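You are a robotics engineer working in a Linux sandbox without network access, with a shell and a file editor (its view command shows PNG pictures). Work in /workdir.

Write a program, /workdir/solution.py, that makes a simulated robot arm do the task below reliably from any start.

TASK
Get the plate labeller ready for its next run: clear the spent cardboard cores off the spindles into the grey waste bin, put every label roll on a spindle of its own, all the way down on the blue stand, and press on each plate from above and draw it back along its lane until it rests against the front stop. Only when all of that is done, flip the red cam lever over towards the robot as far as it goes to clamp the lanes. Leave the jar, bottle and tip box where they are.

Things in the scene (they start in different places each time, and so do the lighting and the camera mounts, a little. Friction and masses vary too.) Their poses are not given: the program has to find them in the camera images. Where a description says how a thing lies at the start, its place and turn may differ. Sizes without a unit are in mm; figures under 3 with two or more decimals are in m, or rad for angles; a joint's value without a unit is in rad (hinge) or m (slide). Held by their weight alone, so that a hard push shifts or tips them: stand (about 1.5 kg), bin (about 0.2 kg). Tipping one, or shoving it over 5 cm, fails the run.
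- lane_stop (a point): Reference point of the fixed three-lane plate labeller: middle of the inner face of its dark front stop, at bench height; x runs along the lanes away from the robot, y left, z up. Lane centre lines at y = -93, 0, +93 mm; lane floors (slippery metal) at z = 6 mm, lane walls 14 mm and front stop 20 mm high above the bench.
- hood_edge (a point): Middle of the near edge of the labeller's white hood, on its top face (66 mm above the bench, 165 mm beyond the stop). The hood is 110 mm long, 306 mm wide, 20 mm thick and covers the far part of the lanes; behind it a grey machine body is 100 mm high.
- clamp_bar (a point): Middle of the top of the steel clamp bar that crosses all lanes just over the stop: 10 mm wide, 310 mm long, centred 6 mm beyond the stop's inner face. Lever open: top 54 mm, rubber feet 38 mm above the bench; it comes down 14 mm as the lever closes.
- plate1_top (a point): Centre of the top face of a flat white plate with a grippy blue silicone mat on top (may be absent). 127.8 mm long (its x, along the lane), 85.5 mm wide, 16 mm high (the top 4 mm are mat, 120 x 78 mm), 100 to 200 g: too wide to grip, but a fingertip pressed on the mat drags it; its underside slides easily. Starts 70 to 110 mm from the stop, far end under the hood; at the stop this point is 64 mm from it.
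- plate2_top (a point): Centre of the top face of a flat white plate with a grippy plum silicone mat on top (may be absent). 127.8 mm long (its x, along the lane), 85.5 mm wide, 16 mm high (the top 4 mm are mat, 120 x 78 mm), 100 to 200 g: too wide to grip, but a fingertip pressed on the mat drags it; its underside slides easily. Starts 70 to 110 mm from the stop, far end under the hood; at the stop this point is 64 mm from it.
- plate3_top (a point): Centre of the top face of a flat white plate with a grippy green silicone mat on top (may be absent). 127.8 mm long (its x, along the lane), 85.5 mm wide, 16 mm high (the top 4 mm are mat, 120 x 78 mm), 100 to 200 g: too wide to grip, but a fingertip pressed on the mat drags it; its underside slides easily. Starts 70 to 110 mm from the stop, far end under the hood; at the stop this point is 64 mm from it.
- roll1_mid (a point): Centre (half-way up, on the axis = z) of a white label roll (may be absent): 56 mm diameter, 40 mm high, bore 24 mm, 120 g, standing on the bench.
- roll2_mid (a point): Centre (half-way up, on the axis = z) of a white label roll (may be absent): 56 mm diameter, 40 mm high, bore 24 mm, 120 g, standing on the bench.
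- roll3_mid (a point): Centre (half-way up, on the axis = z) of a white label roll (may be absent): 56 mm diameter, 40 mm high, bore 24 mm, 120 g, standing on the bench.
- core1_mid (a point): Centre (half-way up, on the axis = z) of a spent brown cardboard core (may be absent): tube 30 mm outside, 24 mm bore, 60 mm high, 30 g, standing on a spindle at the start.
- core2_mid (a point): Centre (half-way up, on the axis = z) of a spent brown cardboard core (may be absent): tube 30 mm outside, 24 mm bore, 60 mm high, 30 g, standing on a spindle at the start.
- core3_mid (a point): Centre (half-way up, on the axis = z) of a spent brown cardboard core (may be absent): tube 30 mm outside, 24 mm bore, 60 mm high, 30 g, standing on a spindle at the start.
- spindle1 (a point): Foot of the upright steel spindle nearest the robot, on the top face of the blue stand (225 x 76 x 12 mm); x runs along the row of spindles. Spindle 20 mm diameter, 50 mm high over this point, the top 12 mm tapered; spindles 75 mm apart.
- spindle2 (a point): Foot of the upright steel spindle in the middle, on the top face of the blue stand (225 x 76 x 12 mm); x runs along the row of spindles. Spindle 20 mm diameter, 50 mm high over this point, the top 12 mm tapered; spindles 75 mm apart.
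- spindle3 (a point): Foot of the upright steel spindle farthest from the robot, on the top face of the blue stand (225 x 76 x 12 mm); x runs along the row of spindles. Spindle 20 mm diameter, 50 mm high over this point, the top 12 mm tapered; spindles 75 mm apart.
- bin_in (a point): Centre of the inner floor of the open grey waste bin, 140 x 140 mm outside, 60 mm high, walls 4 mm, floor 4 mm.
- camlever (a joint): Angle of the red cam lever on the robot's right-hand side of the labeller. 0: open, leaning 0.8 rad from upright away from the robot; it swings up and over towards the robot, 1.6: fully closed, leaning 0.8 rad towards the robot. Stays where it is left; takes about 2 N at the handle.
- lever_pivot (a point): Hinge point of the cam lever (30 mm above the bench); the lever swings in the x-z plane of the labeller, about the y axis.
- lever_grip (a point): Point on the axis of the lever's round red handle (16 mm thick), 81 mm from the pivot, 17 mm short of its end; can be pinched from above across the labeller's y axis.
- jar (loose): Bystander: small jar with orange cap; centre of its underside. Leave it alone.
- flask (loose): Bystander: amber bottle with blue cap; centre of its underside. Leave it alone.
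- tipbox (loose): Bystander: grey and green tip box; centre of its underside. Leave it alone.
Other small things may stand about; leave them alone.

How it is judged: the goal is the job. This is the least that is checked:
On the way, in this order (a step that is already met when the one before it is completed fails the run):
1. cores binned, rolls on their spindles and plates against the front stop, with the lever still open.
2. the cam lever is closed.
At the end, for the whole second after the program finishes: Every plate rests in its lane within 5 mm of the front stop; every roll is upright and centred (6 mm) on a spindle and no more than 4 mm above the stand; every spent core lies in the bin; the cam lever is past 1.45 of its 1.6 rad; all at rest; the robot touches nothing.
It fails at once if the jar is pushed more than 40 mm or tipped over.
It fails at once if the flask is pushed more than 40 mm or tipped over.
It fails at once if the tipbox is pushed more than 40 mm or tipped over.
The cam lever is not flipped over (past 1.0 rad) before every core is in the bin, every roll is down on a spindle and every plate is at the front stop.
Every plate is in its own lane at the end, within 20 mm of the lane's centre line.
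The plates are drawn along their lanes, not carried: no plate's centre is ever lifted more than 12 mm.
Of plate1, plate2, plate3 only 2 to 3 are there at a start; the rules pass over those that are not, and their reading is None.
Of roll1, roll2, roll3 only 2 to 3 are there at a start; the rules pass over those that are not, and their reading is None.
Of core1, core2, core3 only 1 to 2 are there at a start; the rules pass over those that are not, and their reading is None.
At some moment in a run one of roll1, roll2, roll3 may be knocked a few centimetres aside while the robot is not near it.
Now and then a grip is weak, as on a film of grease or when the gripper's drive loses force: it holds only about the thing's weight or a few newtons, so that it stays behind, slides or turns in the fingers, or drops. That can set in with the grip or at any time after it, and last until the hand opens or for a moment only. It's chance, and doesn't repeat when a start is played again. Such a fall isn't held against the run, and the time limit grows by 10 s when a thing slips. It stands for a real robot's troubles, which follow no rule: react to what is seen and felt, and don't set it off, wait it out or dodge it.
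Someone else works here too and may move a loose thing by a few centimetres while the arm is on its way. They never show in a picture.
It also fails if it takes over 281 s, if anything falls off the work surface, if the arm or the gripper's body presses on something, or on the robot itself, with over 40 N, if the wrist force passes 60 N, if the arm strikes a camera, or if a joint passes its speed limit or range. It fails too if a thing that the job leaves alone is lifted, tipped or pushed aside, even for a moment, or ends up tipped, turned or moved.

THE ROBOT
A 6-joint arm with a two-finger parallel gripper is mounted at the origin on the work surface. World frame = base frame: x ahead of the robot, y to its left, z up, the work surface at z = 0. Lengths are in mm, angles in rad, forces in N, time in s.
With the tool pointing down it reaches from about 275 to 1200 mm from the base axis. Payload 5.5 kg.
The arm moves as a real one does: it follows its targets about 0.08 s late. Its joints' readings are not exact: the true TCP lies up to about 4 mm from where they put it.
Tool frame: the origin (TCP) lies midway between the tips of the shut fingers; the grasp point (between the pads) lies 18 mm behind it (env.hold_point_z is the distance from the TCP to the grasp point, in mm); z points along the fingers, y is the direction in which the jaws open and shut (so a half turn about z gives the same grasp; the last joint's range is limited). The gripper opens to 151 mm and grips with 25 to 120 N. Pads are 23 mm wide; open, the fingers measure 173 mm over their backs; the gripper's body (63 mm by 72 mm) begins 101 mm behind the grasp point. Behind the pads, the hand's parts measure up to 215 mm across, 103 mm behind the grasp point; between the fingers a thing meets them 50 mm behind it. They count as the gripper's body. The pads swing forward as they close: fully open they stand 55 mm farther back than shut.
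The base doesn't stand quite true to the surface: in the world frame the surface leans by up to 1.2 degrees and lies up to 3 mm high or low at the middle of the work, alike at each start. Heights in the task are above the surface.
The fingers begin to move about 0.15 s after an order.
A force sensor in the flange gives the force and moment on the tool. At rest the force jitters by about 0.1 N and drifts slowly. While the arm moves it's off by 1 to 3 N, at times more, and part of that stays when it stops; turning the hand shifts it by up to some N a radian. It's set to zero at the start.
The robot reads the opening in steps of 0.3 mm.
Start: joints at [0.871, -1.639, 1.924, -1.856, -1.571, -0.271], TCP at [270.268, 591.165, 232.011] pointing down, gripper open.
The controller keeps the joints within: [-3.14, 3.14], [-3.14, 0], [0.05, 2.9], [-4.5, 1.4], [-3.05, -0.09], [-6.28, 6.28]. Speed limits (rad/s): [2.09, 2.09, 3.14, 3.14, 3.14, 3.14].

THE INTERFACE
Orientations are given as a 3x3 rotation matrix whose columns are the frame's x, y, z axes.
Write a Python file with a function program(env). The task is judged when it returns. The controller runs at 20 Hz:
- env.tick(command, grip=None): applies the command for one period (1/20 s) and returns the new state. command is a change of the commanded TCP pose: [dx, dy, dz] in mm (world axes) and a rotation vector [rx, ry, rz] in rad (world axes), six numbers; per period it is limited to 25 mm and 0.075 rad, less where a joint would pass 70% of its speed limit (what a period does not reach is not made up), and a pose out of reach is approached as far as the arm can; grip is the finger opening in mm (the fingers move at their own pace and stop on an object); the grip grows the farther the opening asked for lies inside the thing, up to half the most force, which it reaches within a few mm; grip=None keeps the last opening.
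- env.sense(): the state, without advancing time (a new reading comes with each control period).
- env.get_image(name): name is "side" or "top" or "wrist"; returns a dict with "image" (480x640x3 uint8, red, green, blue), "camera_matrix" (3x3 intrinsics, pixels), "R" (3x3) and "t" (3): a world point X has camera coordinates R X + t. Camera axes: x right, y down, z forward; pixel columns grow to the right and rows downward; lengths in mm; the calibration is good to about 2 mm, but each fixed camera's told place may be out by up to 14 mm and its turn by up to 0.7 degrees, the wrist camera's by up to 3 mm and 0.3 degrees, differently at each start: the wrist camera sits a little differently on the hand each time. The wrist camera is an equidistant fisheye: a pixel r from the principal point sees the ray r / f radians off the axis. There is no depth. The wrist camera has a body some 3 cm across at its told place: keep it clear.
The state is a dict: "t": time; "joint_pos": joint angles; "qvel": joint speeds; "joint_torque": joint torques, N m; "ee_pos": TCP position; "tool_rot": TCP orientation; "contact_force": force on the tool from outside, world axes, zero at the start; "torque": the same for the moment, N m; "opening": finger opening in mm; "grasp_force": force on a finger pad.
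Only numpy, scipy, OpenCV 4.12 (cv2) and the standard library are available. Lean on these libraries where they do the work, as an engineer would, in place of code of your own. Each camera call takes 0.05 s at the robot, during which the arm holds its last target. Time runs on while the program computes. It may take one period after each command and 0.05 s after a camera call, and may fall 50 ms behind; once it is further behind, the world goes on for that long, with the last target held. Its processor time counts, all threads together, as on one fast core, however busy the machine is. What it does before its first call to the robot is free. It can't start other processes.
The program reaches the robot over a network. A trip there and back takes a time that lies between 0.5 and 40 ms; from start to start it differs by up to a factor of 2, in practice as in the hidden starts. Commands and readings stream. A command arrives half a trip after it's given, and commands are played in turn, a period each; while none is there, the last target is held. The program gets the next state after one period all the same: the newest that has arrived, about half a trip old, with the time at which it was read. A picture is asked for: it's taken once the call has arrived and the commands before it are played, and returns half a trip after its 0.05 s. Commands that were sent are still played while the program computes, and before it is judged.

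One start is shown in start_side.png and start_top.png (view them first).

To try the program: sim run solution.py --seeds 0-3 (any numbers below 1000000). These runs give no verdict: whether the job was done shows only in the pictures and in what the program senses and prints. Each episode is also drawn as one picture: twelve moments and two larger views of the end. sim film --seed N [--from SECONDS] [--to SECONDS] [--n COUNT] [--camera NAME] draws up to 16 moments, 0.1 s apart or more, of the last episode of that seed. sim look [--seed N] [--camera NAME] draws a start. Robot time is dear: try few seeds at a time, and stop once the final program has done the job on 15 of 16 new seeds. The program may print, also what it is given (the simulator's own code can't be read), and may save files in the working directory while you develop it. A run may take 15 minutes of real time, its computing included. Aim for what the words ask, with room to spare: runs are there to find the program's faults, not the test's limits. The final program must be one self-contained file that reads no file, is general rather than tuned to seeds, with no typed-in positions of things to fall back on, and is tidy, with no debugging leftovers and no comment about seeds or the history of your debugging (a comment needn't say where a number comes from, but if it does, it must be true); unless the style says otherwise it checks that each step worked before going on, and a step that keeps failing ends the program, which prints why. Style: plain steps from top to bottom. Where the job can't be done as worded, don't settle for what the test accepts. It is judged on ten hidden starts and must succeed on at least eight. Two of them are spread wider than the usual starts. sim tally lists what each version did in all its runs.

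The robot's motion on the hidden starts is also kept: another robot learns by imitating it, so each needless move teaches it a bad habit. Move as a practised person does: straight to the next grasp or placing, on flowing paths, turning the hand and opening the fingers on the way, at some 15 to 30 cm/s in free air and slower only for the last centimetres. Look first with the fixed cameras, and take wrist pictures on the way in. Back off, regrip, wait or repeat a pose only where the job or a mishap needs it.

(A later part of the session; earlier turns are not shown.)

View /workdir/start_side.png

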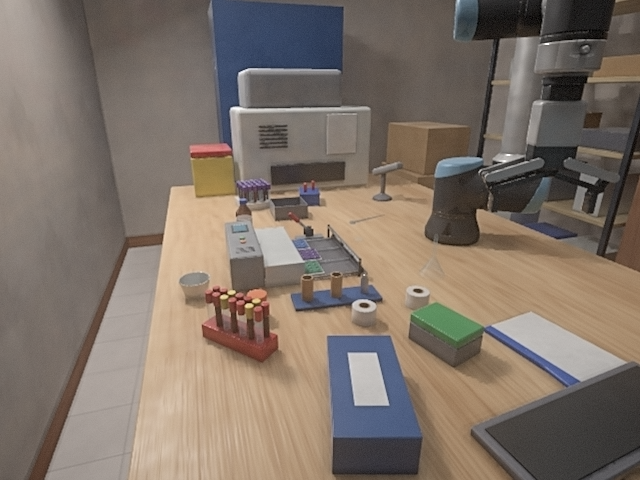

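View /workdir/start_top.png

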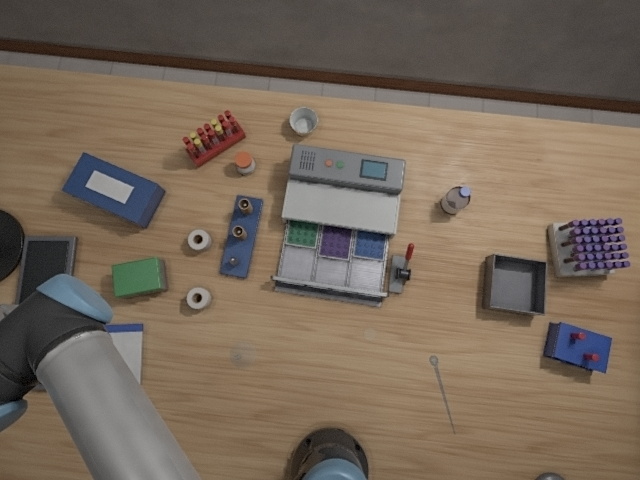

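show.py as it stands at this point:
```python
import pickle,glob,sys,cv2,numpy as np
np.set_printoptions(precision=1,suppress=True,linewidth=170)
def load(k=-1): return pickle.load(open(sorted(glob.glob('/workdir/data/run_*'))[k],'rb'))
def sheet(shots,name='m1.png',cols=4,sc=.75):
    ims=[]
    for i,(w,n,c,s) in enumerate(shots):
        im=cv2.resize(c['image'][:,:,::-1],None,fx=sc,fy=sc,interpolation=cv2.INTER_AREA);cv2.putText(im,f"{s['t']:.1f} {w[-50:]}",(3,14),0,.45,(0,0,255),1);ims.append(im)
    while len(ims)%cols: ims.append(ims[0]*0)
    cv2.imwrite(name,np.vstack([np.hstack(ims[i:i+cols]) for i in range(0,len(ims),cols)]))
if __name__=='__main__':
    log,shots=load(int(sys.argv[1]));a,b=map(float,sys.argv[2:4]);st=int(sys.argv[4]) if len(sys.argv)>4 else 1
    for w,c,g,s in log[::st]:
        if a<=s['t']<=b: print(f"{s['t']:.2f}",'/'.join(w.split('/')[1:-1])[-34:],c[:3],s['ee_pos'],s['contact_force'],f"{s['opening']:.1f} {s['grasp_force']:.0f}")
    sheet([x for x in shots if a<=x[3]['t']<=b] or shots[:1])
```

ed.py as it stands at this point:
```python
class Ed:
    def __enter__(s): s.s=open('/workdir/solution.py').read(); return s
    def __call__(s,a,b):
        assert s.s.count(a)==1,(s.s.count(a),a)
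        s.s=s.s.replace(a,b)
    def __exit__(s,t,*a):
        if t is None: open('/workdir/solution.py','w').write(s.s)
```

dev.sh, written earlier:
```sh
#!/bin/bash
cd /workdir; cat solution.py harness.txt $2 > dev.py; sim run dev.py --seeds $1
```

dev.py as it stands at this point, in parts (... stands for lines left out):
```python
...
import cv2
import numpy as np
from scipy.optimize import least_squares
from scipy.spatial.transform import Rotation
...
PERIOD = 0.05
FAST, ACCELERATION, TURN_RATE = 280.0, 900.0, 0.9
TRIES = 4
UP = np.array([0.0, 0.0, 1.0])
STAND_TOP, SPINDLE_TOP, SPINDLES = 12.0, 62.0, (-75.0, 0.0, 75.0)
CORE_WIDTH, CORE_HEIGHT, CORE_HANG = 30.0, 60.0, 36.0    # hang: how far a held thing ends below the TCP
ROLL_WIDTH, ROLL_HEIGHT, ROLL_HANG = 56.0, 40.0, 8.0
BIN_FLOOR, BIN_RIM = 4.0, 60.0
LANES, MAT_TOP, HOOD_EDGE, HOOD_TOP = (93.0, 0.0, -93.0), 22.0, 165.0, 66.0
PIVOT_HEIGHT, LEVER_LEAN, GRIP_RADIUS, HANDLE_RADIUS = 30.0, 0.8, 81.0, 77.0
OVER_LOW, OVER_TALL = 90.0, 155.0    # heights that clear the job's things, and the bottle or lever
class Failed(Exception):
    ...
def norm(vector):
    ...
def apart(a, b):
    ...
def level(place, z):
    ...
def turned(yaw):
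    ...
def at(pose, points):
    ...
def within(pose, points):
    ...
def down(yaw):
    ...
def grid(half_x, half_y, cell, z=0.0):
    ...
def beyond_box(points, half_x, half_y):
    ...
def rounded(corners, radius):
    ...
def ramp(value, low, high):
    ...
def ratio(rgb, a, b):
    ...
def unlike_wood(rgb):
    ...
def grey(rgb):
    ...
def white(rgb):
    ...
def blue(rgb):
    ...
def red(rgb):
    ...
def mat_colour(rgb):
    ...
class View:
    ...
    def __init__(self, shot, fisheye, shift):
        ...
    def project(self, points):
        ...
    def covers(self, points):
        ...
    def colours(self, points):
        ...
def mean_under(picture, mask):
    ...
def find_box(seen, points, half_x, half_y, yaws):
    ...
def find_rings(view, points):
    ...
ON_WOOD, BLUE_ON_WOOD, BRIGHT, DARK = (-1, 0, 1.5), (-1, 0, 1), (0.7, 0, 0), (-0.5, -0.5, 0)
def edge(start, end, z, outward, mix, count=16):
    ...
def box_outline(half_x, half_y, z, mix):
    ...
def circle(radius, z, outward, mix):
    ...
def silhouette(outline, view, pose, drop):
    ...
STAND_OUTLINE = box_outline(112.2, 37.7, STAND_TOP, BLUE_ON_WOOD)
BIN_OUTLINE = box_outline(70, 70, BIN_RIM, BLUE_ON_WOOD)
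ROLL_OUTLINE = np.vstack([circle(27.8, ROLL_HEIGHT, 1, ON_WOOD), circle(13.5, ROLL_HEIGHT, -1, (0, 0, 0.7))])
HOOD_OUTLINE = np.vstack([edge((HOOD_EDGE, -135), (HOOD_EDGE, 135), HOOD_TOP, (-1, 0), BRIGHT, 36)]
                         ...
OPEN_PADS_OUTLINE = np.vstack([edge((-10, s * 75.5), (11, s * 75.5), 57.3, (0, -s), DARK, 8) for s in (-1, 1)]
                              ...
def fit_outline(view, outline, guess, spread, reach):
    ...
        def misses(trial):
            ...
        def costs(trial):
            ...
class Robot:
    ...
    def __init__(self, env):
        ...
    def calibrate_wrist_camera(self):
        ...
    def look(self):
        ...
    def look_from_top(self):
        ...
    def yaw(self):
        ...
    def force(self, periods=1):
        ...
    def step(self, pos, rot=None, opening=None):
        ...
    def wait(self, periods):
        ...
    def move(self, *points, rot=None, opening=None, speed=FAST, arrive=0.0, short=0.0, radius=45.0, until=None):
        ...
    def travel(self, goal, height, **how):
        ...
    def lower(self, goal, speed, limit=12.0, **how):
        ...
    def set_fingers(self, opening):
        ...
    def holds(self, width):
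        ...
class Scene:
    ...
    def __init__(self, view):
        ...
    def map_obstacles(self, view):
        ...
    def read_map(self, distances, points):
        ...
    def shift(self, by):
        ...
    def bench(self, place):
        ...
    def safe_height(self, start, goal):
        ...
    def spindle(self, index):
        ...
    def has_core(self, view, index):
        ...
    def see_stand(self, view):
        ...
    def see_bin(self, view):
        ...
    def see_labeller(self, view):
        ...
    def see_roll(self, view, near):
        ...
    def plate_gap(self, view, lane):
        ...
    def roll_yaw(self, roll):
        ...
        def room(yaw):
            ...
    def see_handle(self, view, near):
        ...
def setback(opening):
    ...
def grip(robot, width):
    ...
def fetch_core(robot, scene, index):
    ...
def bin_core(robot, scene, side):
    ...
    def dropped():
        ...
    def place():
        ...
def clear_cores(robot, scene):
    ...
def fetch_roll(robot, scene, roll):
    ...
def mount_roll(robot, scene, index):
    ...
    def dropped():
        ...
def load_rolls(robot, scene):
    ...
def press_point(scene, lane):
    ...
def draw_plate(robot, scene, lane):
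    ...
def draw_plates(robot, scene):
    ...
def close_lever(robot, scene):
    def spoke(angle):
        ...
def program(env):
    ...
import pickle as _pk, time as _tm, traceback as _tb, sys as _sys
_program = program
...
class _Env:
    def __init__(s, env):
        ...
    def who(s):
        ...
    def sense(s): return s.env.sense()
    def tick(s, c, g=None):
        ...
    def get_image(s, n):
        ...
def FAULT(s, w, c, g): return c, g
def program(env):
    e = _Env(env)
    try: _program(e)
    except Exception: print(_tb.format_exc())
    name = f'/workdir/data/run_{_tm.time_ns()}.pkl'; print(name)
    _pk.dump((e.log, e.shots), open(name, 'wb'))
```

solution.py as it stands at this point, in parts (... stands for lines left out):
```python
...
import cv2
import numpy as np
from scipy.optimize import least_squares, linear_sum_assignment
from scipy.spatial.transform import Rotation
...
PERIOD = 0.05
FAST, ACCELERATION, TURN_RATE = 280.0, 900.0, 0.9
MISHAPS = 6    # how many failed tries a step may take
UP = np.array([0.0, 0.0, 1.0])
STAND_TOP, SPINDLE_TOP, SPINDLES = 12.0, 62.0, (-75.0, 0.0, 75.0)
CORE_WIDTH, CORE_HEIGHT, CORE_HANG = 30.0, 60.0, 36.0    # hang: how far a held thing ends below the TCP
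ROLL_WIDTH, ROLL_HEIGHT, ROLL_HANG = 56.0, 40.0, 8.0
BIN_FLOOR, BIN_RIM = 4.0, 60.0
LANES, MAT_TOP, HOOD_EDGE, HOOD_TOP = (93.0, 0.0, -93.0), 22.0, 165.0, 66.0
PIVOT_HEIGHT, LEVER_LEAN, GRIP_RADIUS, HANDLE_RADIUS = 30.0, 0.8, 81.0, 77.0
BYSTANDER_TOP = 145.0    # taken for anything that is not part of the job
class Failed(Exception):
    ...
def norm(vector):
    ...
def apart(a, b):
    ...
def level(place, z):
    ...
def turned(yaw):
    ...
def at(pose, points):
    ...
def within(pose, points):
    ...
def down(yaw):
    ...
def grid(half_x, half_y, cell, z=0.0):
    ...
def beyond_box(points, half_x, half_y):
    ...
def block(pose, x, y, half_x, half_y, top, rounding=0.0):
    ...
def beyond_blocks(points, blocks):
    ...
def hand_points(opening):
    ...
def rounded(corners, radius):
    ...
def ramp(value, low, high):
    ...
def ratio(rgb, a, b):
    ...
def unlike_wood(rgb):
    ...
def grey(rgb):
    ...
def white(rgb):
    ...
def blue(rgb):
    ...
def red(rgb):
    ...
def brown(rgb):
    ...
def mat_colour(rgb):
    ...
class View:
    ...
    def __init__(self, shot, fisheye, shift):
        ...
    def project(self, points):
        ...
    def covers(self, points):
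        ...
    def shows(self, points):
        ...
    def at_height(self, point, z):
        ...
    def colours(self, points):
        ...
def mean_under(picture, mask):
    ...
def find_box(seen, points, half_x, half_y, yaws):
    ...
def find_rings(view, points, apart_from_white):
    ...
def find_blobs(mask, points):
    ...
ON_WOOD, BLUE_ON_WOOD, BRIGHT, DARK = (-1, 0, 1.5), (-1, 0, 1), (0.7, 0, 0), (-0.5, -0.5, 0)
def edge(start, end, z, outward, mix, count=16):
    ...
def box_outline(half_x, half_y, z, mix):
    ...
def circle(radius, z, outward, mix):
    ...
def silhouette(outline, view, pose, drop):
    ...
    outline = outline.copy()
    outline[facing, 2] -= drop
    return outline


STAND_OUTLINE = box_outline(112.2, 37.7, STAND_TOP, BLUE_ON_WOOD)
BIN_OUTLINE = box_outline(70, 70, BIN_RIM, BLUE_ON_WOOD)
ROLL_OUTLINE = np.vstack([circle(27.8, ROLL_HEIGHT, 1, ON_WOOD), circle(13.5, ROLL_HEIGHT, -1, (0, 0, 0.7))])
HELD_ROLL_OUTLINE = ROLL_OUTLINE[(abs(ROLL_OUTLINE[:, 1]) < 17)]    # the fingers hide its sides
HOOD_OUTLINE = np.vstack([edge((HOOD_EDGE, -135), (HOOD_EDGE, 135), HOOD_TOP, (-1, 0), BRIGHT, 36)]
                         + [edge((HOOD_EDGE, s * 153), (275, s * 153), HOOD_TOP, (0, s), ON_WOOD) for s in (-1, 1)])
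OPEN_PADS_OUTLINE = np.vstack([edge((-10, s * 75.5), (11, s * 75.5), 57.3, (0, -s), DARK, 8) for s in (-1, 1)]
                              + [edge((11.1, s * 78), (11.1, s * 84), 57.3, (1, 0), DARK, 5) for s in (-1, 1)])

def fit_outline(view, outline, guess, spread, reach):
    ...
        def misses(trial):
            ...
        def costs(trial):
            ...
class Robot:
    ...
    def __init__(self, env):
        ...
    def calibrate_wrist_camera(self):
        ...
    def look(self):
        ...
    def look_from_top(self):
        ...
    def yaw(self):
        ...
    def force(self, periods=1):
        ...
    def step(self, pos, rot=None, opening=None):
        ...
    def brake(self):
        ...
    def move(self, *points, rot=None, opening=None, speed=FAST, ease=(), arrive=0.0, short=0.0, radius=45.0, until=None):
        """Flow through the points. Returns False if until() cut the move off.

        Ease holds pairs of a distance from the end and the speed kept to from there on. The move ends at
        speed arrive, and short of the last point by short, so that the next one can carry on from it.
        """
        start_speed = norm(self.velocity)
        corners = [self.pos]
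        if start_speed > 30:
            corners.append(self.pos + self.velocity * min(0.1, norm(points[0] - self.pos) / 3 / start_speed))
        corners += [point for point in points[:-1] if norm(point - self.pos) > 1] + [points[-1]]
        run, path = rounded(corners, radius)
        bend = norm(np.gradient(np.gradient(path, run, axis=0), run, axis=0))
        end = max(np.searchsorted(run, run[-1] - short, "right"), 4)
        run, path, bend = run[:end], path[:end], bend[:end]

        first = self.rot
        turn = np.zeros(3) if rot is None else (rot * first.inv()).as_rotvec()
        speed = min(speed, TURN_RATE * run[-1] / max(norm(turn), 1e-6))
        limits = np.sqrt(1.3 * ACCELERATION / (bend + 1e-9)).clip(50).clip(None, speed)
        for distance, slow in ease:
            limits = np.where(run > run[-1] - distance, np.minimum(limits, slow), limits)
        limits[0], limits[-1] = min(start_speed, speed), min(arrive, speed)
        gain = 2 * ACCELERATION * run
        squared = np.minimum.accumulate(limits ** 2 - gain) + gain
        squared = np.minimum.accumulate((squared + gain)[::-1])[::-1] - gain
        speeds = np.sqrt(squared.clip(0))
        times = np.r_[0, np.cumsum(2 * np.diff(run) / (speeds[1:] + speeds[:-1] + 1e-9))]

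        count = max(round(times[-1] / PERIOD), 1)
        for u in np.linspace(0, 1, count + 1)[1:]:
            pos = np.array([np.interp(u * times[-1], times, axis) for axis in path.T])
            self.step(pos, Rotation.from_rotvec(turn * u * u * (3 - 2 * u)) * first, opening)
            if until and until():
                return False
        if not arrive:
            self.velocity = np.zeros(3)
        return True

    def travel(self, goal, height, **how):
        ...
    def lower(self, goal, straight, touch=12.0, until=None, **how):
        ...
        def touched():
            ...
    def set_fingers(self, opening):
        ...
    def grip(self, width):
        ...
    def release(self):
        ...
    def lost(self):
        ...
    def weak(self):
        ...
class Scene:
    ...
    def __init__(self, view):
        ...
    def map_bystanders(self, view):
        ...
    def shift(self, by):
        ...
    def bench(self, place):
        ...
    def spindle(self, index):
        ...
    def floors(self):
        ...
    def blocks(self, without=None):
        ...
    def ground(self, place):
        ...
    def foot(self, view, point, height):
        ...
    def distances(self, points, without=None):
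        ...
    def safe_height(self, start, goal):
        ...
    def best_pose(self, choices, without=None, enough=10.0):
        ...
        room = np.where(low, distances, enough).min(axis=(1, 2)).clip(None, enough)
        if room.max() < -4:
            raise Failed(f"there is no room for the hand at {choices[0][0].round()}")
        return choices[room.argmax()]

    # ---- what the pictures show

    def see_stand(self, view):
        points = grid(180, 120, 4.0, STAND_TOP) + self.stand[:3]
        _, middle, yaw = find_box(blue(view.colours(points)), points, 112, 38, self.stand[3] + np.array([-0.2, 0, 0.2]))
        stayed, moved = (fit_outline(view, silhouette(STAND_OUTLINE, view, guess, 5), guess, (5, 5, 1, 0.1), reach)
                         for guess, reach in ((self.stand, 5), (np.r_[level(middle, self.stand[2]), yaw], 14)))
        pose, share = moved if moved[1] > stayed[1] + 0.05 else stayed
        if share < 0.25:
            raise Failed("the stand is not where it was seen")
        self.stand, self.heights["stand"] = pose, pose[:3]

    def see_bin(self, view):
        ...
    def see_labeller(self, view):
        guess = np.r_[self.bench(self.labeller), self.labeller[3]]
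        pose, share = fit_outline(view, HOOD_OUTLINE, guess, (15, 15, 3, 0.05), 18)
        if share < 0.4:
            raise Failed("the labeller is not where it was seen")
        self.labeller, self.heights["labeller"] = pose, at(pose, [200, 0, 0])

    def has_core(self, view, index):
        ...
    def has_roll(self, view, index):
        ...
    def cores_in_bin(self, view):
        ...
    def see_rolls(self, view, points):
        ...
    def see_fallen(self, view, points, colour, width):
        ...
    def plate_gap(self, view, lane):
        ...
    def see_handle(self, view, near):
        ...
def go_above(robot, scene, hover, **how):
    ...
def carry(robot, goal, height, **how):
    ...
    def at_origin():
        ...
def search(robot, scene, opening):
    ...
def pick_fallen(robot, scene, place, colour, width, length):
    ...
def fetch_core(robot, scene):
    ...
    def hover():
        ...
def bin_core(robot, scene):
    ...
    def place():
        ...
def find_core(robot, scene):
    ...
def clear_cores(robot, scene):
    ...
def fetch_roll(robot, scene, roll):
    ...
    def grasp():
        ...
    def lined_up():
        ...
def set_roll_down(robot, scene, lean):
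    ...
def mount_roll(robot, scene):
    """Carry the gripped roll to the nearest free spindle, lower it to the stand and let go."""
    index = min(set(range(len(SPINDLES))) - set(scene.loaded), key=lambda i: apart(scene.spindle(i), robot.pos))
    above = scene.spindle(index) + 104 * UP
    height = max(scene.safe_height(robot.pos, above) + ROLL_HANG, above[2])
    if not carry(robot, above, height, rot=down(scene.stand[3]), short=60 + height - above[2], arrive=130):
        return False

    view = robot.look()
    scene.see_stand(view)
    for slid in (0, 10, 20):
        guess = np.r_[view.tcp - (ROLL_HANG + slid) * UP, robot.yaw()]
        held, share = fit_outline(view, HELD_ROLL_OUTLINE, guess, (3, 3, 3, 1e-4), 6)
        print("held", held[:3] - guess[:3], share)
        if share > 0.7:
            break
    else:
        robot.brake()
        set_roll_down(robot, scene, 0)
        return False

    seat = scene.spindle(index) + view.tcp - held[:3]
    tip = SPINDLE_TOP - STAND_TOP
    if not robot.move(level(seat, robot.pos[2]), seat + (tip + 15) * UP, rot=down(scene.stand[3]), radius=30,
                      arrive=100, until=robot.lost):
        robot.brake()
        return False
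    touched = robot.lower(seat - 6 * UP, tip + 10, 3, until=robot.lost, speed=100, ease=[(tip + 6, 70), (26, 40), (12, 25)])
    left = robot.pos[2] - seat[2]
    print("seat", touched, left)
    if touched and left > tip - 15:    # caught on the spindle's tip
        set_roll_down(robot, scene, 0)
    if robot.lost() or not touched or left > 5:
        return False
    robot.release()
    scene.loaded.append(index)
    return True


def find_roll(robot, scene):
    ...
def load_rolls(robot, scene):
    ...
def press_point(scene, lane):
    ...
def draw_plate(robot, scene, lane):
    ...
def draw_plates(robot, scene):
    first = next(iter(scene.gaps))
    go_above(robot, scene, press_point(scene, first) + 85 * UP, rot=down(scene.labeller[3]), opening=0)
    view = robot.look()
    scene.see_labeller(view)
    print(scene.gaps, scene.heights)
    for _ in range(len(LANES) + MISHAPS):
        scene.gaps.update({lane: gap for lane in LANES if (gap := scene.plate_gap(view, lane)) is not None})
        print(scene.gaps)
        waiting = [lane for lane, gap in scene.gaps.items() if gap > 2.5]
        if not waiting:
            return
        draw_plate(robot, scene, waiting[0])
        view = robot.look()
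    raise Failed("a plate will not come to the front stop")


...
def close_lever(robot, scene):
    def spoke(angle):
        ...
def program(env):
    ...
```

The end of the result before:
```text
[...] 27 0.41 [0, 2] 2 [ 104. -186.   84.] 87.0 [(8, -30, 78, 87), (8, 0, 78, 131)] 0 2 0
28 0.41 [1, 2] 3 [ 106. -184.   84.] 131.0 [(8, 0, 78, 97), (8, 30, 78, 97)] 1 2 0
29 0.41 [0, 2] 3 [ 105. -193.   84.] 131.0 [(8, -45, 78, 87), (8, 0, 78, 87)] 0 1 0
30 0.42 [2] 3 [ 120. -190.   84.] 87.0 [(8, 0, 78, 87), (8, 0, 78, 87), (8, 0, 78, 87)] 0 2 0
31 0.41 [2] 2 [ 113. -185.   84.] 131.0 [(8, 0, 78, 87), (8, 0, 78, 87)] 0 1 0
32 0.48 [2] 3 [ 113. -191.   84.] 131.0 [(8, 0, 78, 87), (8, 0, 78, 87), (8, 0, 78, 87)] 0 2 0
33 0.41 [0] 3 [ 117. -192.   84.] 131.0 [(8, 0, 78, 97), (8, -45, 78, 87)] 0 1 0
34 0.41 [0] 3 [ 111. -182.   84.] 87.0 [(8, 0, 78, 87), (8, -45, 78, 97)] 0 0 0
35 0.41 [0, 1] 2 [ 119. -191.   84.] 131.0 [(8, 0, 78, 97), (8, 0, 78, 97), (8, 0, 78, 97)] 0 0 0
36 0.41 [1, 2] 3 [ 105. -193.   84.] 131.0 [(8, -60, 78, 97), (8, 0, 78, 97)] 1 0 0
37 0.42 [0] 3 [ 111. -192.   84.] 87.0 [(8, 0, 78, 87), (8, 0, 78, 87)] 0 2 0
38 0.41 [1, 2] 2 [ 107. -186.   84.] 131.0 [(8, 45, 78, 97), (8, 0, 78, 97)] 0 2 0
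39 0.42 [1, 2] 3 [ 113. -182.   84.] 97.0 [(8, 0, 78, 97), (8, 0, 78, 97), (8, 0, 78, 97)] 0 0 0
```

```bash
cd /workdir; ./dev.sh 1; python3 show.py -1 0 300 1000
```

View /workdir/m1.png

```text
seed 1: ran (91.88 s, 2.04 s of it while the program computed)
  peaks (forces smoothed over 0.04 s; joint_speed as a share of its limit): {'wrist_N': 16.29, 'joint_speed': 0.4}; upsets: ['roll2 knocked at 41.4 s']
  printed:
    held [1.5 0.2 2.1] 0.5434782608695652
    held [-0.9  1.6  6.9] 0.43478260869565216
    held [-3.8  3.1 10.8] 0.5869565217391305
    Mishap at 24.2 s: looking for the thing
    held [0.4 1.1 0.5] 0.5434782608695652
    held [-0.9  1.7  7.6] 0.5
    held [-4.   3.   7.2] 0.32608695652173914
    Mishap at 32.9 s: looking for the thing
    held [ 1.  -0.6  1.7] 0.43478260869565216
    held [-1.5  2.2  6.1] 0.4782608695652174
    held [-4.8  2.7  4.4] 0.34782608695652173
    Mishap at 41.7 s: looking for the thing
    held [1.6 0.3 2.9] 0.5
    held [-1.   1.8  7.7] 0.5
    held [-3.7  2.7  8.4] 0.30434782608695654
    Mishap at 50.4 s: looking for the thing
    Mishap at 55.6 s: looking for the thing
    held [1.5 0.7 2.9] 0.4782608695652174
    held [-1.8 -0.   7.3] 0.5
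    held [-4.6  3.1  4.9] 0.30434782608695654
    Mishap at 62.8 s: looking for the thing
    held [1.4 0.8 2.6] 0.5217391304347826
    held [-1.3  2.3  6.9] 0.4782608695652174
    held [-4.3  2.3  5.7] 0.30434782608695654
    Mishap at 71.7 s: looking for the thing
    held [0.6 1.3 1. ] 0.5434782608695652
    held [-1.   2.3  7.1] 0.5
    held [-4.3  3.2  5.5] 0.30434782608695654
    Mishap at 80.5 s: looking for the thing
    held [1.6 0.9 2.8] 0.5652173913043478
    held [-0.6  2.1  7.9] 0.4782608695652174
    held [-4.4  3.1  5.6] 0.30434782608695654
    Mishap at 89.3 s: looking for the thing
    Stopped: the rolls keep slipping away
    /workdir/data/run_1799221346103210394.pkl
seed 1 drawn, picture: /workdir/pics/film_7_1.png
1 run
1.29 fetch_core/move [ 0.7 -1.3 -0.3] [270.3 591.1 232. ] [-0.3  0.6  0.4] 150.9 0
52.84 fetch_roll/go_above/travel/move [ 0.   0.  -1.5] [383.5  38.2  93. ] [-6.5  1.7  0.5] 78.0 0
```

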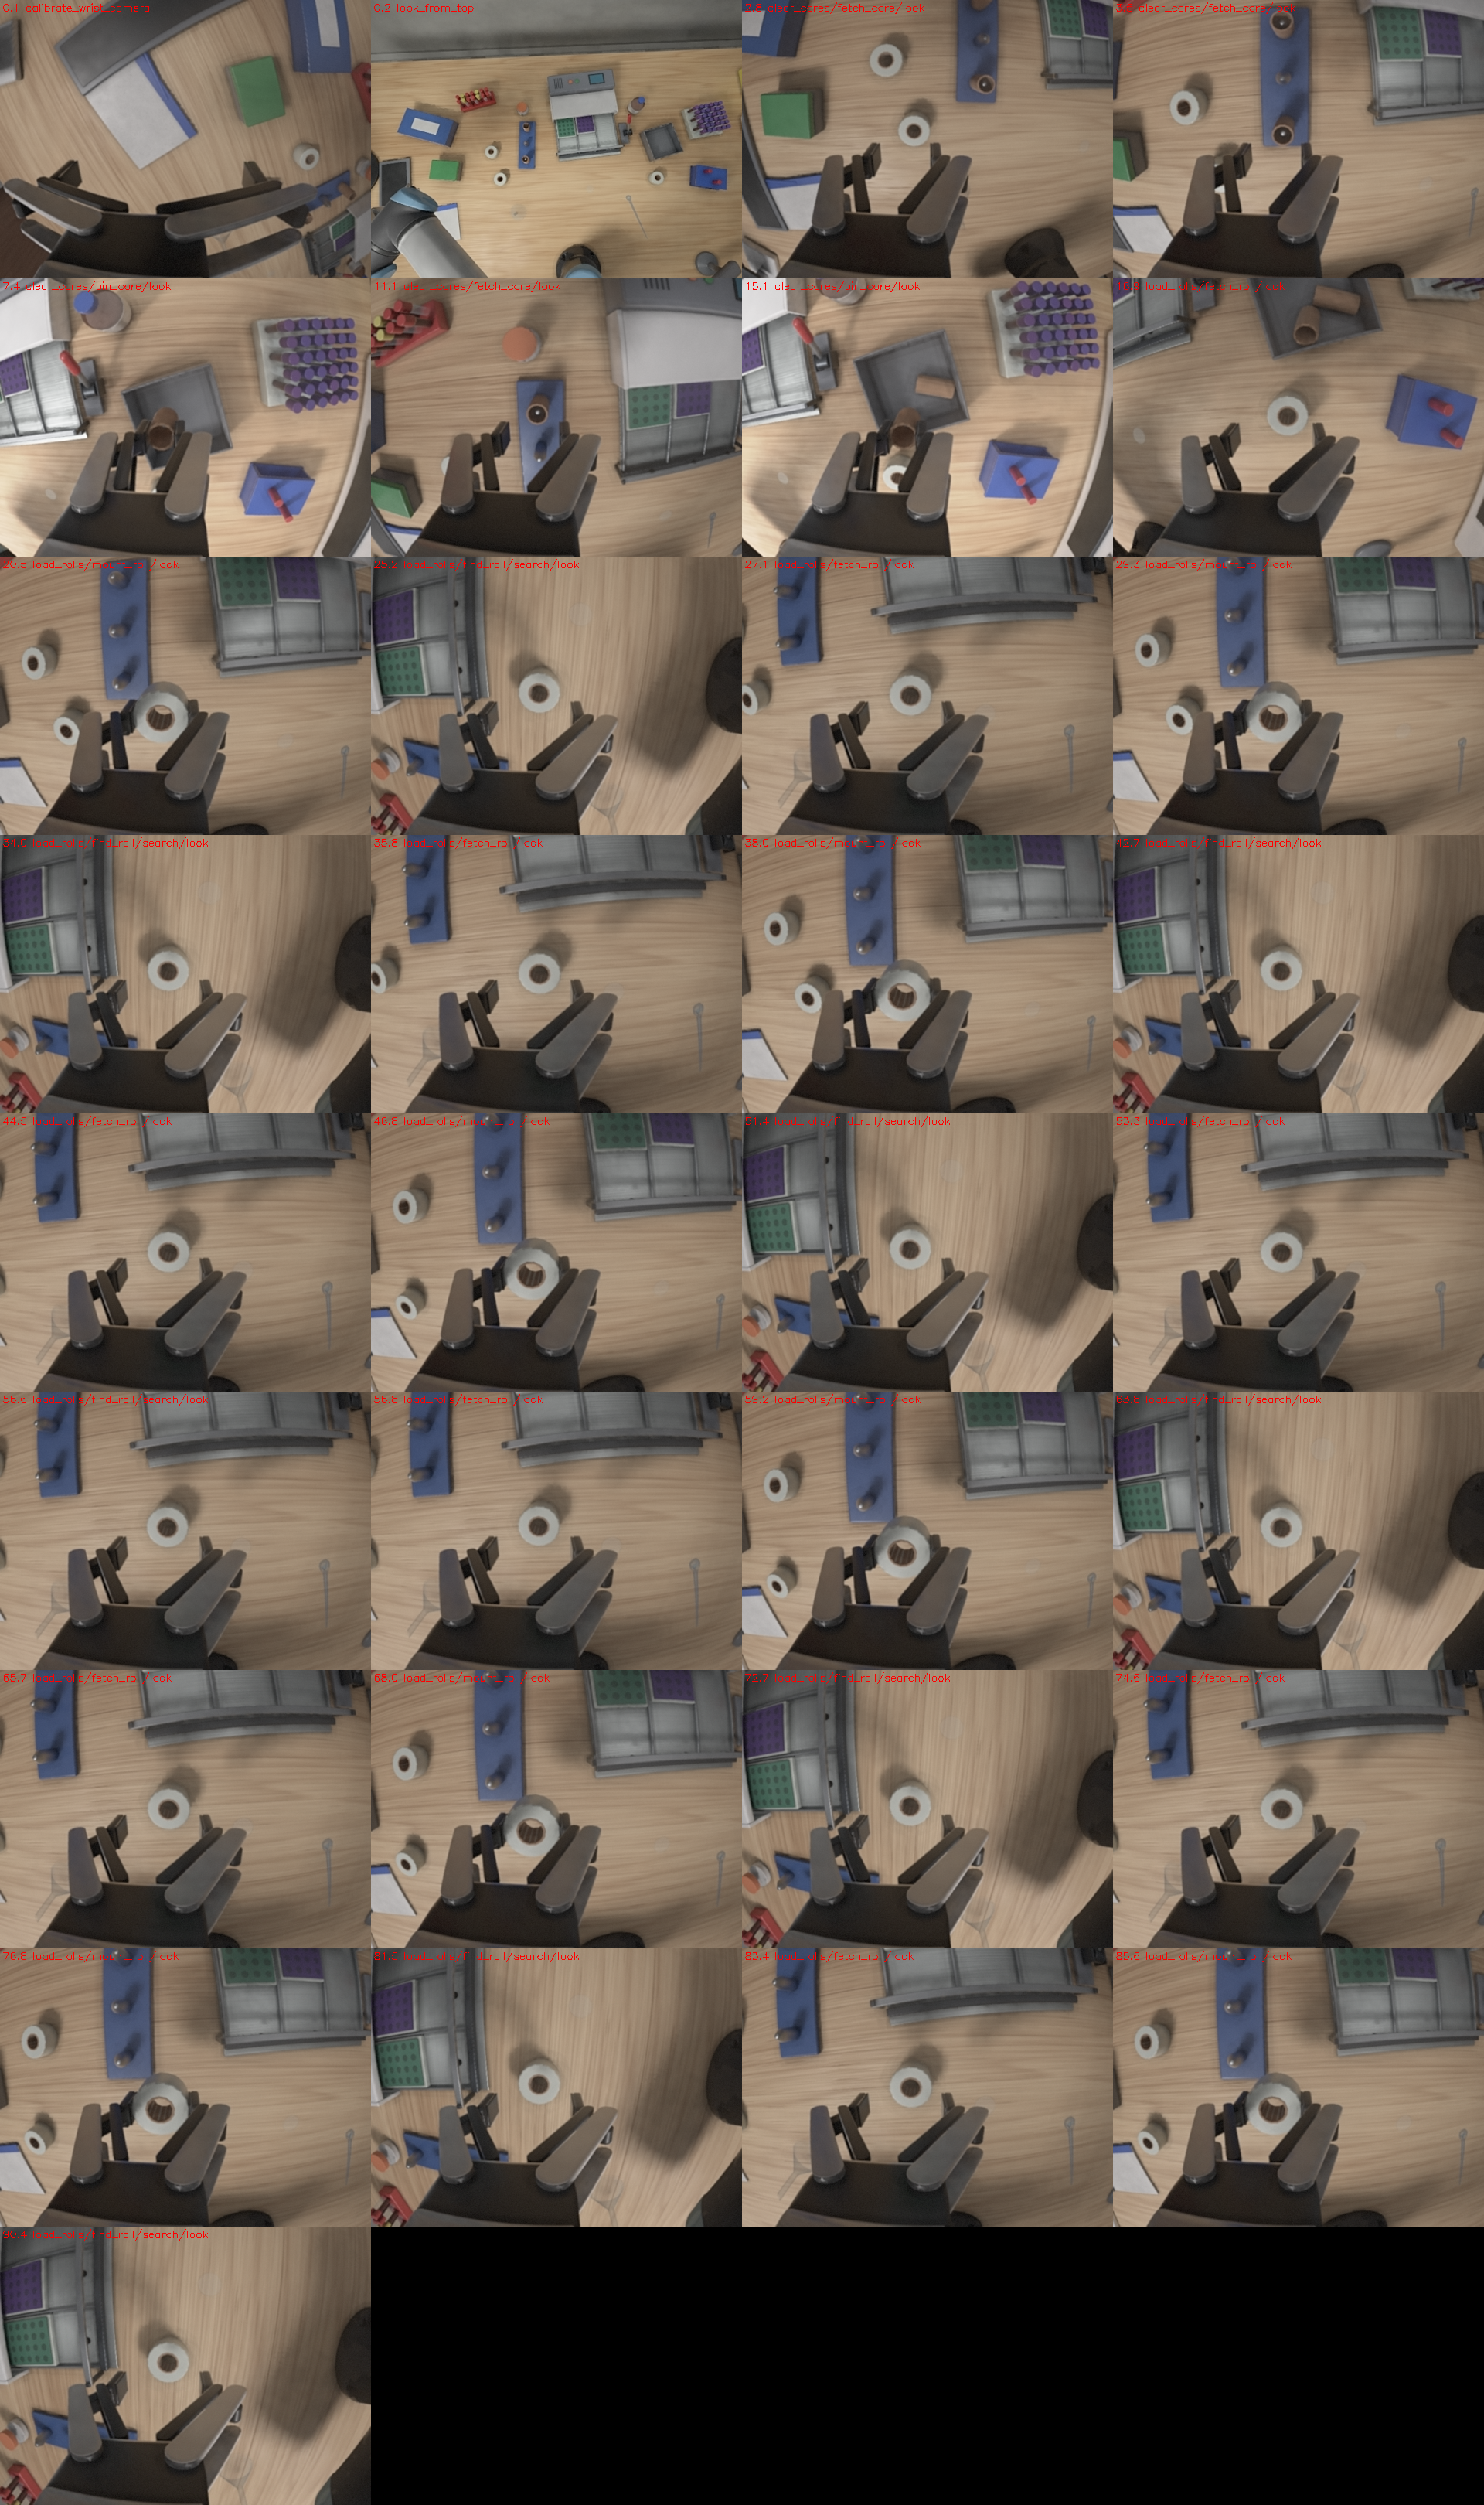

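```bash
cd /workdir; cat > rp.py <<'E'
from solution import *
from show import load,sheet
np.set_printoptions(precision=2,suppress=True,linewidth=170)
class Fake:
    def __init__(s,shots): s.shots=shots;s.k=0
    def sense(s): return s.shots[0][3]
    def get_image(s,n): return s.shots[s.k][2]
def start(k=-1):
    log,shots=load(k);e=Fake(shots);r=Robot(e);r.calibrate_wrist_camera();e.k=1;sc=Scene(r.look_from_top())
    def view(i):
        e.k=i;return r.look() if shots[i][1]=='wrist' else r.look_from_top()
    told=sc.stand;sc.see_stand(view(2));r.top_shift=sc.stand[:3]-told[:3];sc.shift(r.top_shift)
    return log,shots,r,sc,view
def yaw_of(r,v):
    x=(Rotation.from_matrix(v.axes).inv()*r.camera_rot).apply([1,0,0]);return np.arctan2(x[1],x[0])
def crop(v,P,c,h=60,k=4):
    im=cv2.resize(v.image.astype('u1'),None,fx=k,fy=k,interpolation=cv2.INTER_CUBIC)
    for u in v.project(P).reshape(-1,2): cv2.circle(im,tuple((u*k+k/2-.5).astype(int).tolist()),1,(255,0,0),-1)
    x,y=v.project(c).astype(int).clip(h,[640-h,480-h]);return im[(y-h)*k:(y+h)*k,(x-h)*k:(x+h)*k,::-1]
E
python3 - <<'E'
from rp import *
log,shots,r,sc,view=start();ims=[]
for i,s in enumerate(shots):
    if 'mount_roll' in s[0]:
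        v=view(i);g=np.r_[v.tcp-8*UP,yaw_of(r,v)]
        p,sh=fit_outline(v,HELD_ROLL_OUTLINE,g,(3,3,3,1e-4),6);print(p-g,sh)
        ims.append(crop(v,at(p,HELD_ROLL_OUTLINE[:,:3]),g[:3]+30*UP,80))
cv2.imwrite('m1.png',np.hstack(ims[:3]))
E
```

View /workdir/m1.png

```text
[1.38 0.32 1.96 0.  ] 0.5434782608695652
[0.75 0.8  0.98 0.  ] 0.5217391304347826
[1.22 0.64 1.64 0.  ] 0.4782608695652174
[1.45 0.42 2.65 0.  ] 0.5
[1.24 0.84 2.38 0.  ] 0.4782608695652174
[1.48 0.76 2.83 0.  ] 0.5869565217391305
[0.86 1.   1.66 0.  ] 0.5
[ 1.65  0.82  2.87 -0.  ] 0.5652173913043478
```

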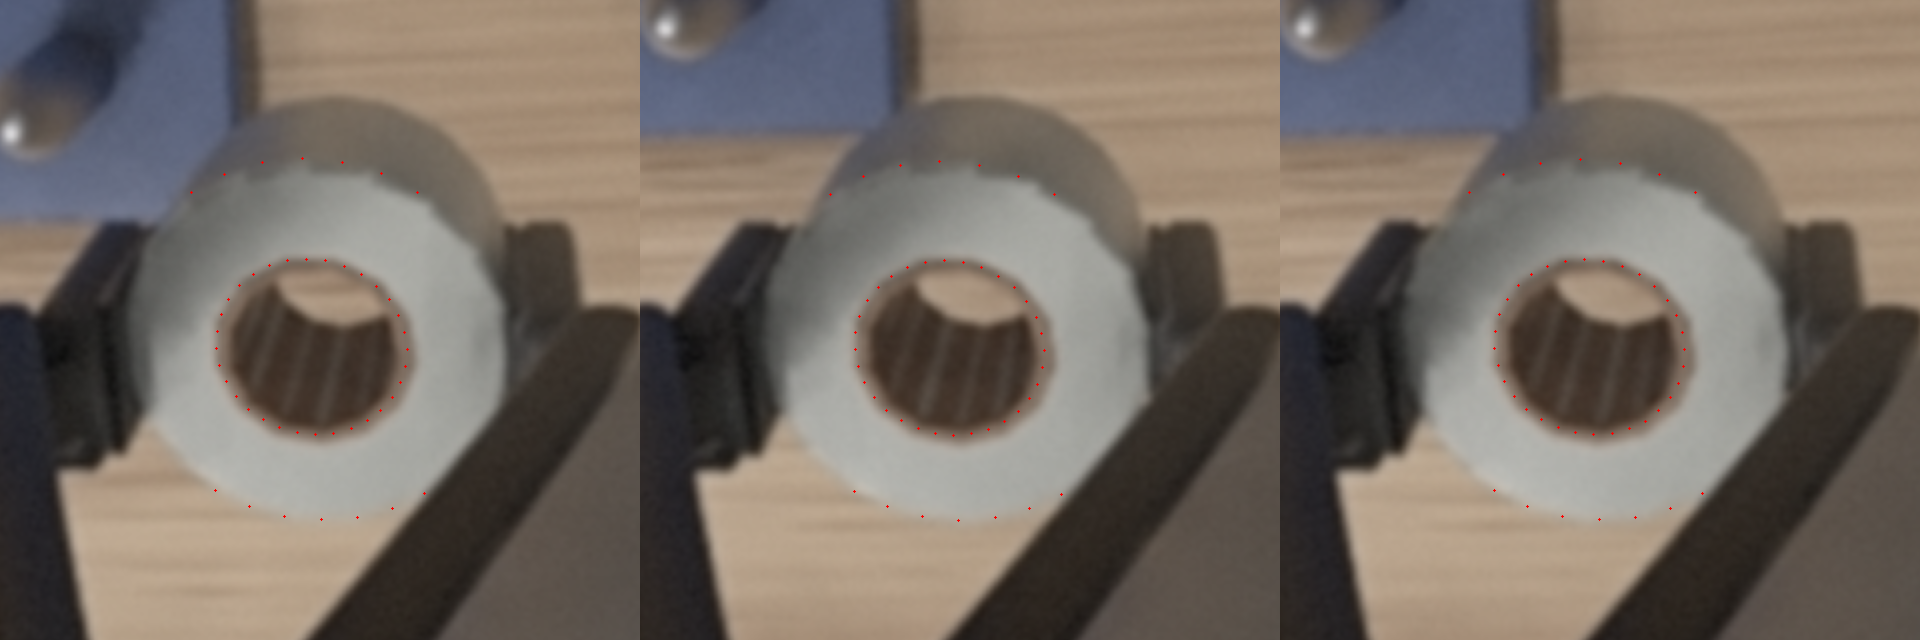

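```bash
cd /workdir; python3 - <<'E'
from rp import *
log,shots,r,sc,view=start();ims=[]
for ro,ri in ((27.5,14),(27.3,14),(27.3,14.3),(27,14)):
  O=np.vstack([circle(ro,40,1,ON_WOOD),circle(ri,40,-1,ON_WOOD)]);H=O[abs(O[:,1])<17];print(ro,ri)
  for i,s in enumerate(shots[:18]):
    if 'mount_roll' in s[0]:
        v=view(i);g=np.r_[v.tcp-8*UP,yaw_of(r,v)]
        p,sh=fit_outline(v,H,g,(3,3,3,1e-4),6);print('  held',p-g,sh)
    if 'fetch_roll' in s[0]:
        v=view(i);g=np.r_[sc.bench(v.tcp),0];g[:2]=find_rings(v,grid(40,40,2.5,40)+g[:3],True)[0][:2]
        p,sh=fit_outline(v,O,g,(3,3,30,1e-4),6);print('  free',p-g,sh)
for i,s in enumerate(shots):
    if 'mount_roll' in s[0] or 'fetch_core' in s[0]: sc.see_stand(view(i));print(sc.stand*[1,1,1,57.3])
E
```

```text
27.5 14
  free [-1.05 -0.2  -2.69 -0.  ] 1.0
  held [ 0.79 -0.04  1.62  0.  ] 0.8695652173913043
  free [-0.19  0.07 -0.49 -0.  ] 0.984375
  held [ 0.95 -0.03  2.28  0.  ] 0.8695652173913043
  free [-0.3   0.18 -0.66 -0.  ] 1.0
  held [ 1.19 -0.07  2.61  0.  ] 0.8695652173913043
  free [-0.25 -0.   -0.81 -0.  ] 0.984375
  held [ 1.15 -0.04  3.05  0.  ] 0.8913043478260869
27.3 14
  free [-0.59 -0.33 -1.31 -0.  ] 1.0
  held [ 0.91 -0.08  1.92  0.  ] 0.8913043478260869
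  free [ 0.21 -0.03  0.74 -0.  ] 1.0
  held [ 1.09 -0.07  2.7   0.  ] 0.8913043478260869
  free [ 0.21 -0.02  0.91 -0.  ] 1.0
  held [ 1.33 -0.14  2.99  0.  ] 0.8695652173913043
  free [ 0.15 -0.14  0.41 -0.  ] 1.0
  held [ 1.27 -0.07  3.28  0.  ] 0.9130434782608695
27.3 14.3
  free [-1.1  -0.17 -2.7  -0.  ] 1.0
  held [-0.09  0.23 -0.14 -0.  ] 0.9130434782608695
  free [-0.16  0.1  -0.37 -0.  ] 1.0
  held [ 0.11  0.26  0.54 -0.  ] 0.9130434782608695
  free [-0.21  0.2  -0.5  -0.  ] 1.0
  held [ 0.33  0.21  0.88 -0.  ] 0.8913043478260869
  free [-0.23  0.05 -0.71 -0.  ] 1.0
  held [ 0.42  0.21  1.48 -0.  ] 0.8913043478260869
27 14
  free [ 0.1  -0.46  1.02 -0.  ] 1.0
  held [ 1.17 -0.2   2.66 -0.  ] 0.9130434782608695
  free [ 0.91 -0.28  3.01 -0.  ] 1.0
  held [ 1.3  -0.17  3.19 -0.  ] 0.9130434782608695
  free [ 0.86 -0.21  2.9  -0.  ] 1.0
  held [ 1.61 -0.23  3.69 -0.  ] 0.8695652173913043
  free [ 0.89 -0.36  2.82 -0.  ] 1.0
  held [ 1.63 -0.21  4.17 -0.  ] 0.9130434782608695
[546.75 209.62  -0.88  -2.22]
[546.78 209.5   -0.84  -2.4 ]
[546.86 210.02  -0.84  -2.43]
[547.02 209.58  -1.18  -2.43]
[546.72 209.65  -1.78  -2.5 ]
[546.64 209.78  -2.32  -2.46]
[546.49 209.95  -2.82  -2.48]
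[546.44 210.02  -3.1   -2.39]
[546.35 210.16  -3.28  -2.47]
[546.33 210.24  -3.41  -2.43]
[546.25 210.18  -3.61  -2.44]
```

```bash
cd /workdir; python3 - <<'E'
from ed import Ed
with Ed() as rep:
    rep('circle(27.8, ROLL_HEIGHT, 1, ON_WOOD), circle(13.5, ROLL_HEIGHT, -1, (0, 0, 0.7))','circle(27.3, ROLL_HEIGHT, 1, ON_WOOD), circle(14.3, ROLL_HEIGHT, -1, ON_WOOD)')
    rep('def see_stand(self, view):','def see_stand(self, view, height_spread=1.0):')
    rep('''        stayed, moved = (fit_outline(view, silhouette(STAND_OUTLINE, view, guess, 5), guess, (5, 5, 1, 0.1), reach)''','''        spread = (5, 5, height_spread, 0.1)
        stayed, moved = (fit_outline(view, silhouette(STAND_OUTLINE, view, guess, 5), guess, spread, reach)''')
    rep('''    view = robot.look()
    scene.see_stand(view)''','''    view = robot.look()
    scene.see_stand(view, 0.05)    # the roll hides too much of it to tell its height''')
    rep('if share > 0.7:','if share > 0.6:')
E
./dev.sh 1
```

```text
seed 1: stopped at 38.53 s: the force at the wrist passed 60 N (38.53 s, 0.5 s of it while the program computed)
  peaks (forces smoothed over 0.04 s; joint_speed as a share of its limit): {'wrist_N': 62.67, 'joint_speed': 0.33}
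  printed:
    held [ 0.   0.3 -0.1] 0.9347826086956522
    seat True 0.8651908626123017
    held [0.  0.3 0.5] 0.9347826086956522
    seat True -0.8517139089903694
    Mishap at 31.1 s: looking for the thing
    held [-0.   0.2  0.4] 1.0
    seat True -0.7928409122046851
    {93.0: np.float64(84.6), 0.0: np.float64(93.6)} {'stand': array([547. , 209.9,  -0.5]), 'bin': array([ 531. , -410.2,   -4.9]), 'labeller': array([698.9, -63.2,  -4.3])}
    {93.0: np.float64(116.6), 0.0: np.float64(91.6)}
seed 1 drawn, picture: /workdir/pics/film_8_1.png
1 run
```

```bash
cd /workdir; sim film --seed 1 --from 37.2 --to 38.5 --n 8 --camera wrist; python3 - <<'E'
s=open('harness.txt').read()
s=s.replace("""    except Exception: print(_tb.format_exc())
    name = f'/workdir/data/run_{_tm.time_ns()}.pkl'; print(name)
    _pk.dump((e.log, e.shots), open(name, 'wb'))""","""    except Exception: print(_tb.format_exc()[-900:])
    finally:
        name = f'/workdir/data/run_{_tm.time_ns()}.pkl'
        _pk.dump((e.log, e.shots), open(name, 'wb'))""")
open('harness.txt','w').write(s)
E
```

View /workdir/pics/film_8_1.png

```text
picture: /workdir/pics/part_2_1.png
```

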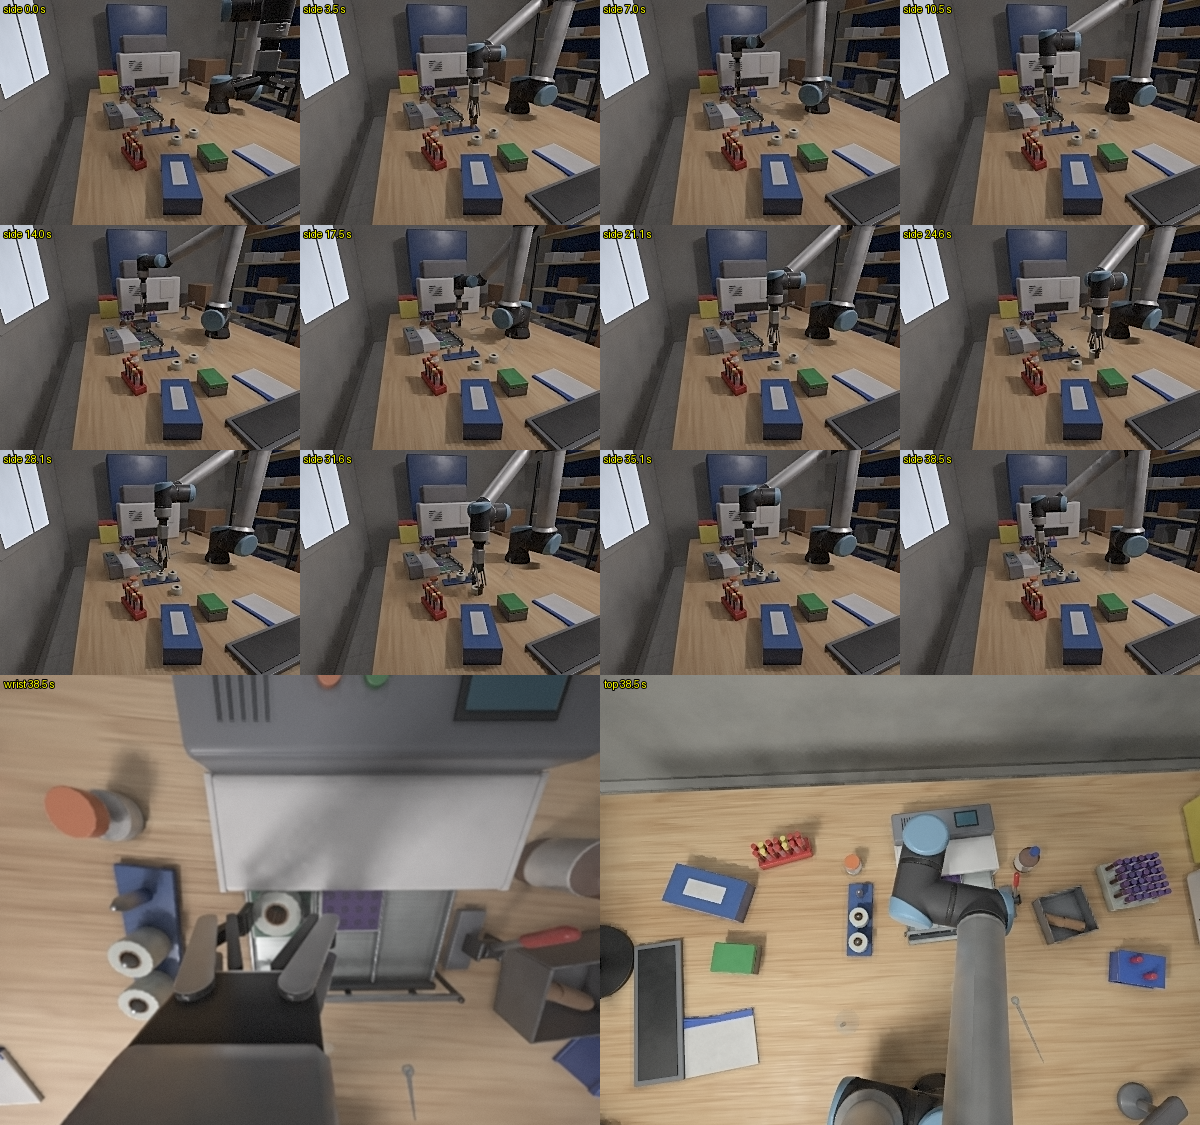

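```bash
cd /workdir; python3 - <<'E'
from ed import Ed
with Ed() as rep:
    rep('''            self.step(pos, Rotation.from_rotvec(turn * u * u * (3 - 2 * u)) * first, opening)
''','''            leaving = self.pos[2] < pos[2] < path[0, 2] + 35    # the fingers wait until they are off the last thing
            self.step(pos, Rotation.from_rotvec(turn * u * u * (3 - 2 * u)) * first, None if leaving else opening)
''')
    rep('''    first = next(iter(scene.gaps))
    go_above(robot, scene, press_point(scene, first) + 85 * UP, rot=down(scene.labeller[3]), opening=0)
''','''    hover = at(scene.labeller, [80, next(iter(scene.gaps)), MAT_TOP + 85])
    robot.travel(hover, hover[2] + 15, rot=down(scene.labeller[3]), opening=0, arrive=120)
''')
    rep('''        pose, share = fit_outline(view, HOOD_OUTLINE, guess, (15, 15, 3, 0.05), 18)''','''        pose, share = fit_outline(view, silhouette(HOOD_OUTLINE, view, guess, 20), guess, (15, 15, 3, 0.05), 18)''')
E
./dev.sh 1
```

```text
seed 1: ran (50.8 s, 0.42 s of it while the program computed)
  peaks (forces smoothed over 0.04 s; joint_speed as a share of its limit): {'wrist_N': 43.95, 'joint_speed': 0.33}; upsets: ['roll2 knocked at 41.4 s']
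  printed:
    held [ 0.   0.3 -0.3] 0.8913043478260869
    seat True 0.927443463204618
    held [0.  0.3 0.6] 0.9347826086956522
    seat True -0.8556245900074337
    held [0.1 0.2 0.7] 1.0
    seat True -0.6619126483988609
    {93.0: np.float64(84.6), 0.0: np.float64(93.6)} {'stand': array([547.3, 209.7,  -0.5]), 'bin': array([ 531. , -410.1,   -4.7]), 'labeller': array([698.3, -63.4,  -4.5])}
    {93.0: np.float64(82.6), 0.0: np.float64(92.6)}
    touch [-0.3  0.1  2.9]
    {93.0: np.float64(4.599999999999994), 0.0: np.float64(92.6)}
    touch [ 0.1 -0.1  3. ]
    {93.0: np.float64(2.5999999999999943), 0.0: np.float64(92.6)}
    touch [-0.3  0.1  3.2]
    {93.0: np.float64(1.5999999999999943), 0.0: np.float64(92.6)}
    touch [-0.1  0.   1.9]
    {93.0: np.float64(2.5999999999999943), 0.0: np.float64(-0.4000000000000057)}
    touch [ 0.3 -0.1  3.1]
    {93.0: np.float64(1.5999999999999943), 0.0: np.float64(-0.4000000000000057)}
    handle [ 119.2 -191.2   83.6] [ 119.7 -191.    83.6]
    [True, True, True] [0, 1, 2]
    angle 1.7045991979745283 81.53775434798861
    [  64.5 -191.    30. ] [  16.2 -191.4   83.6]
seed 1 drawn, picture: /workdir/pics/film_9_1.png
1 run
```

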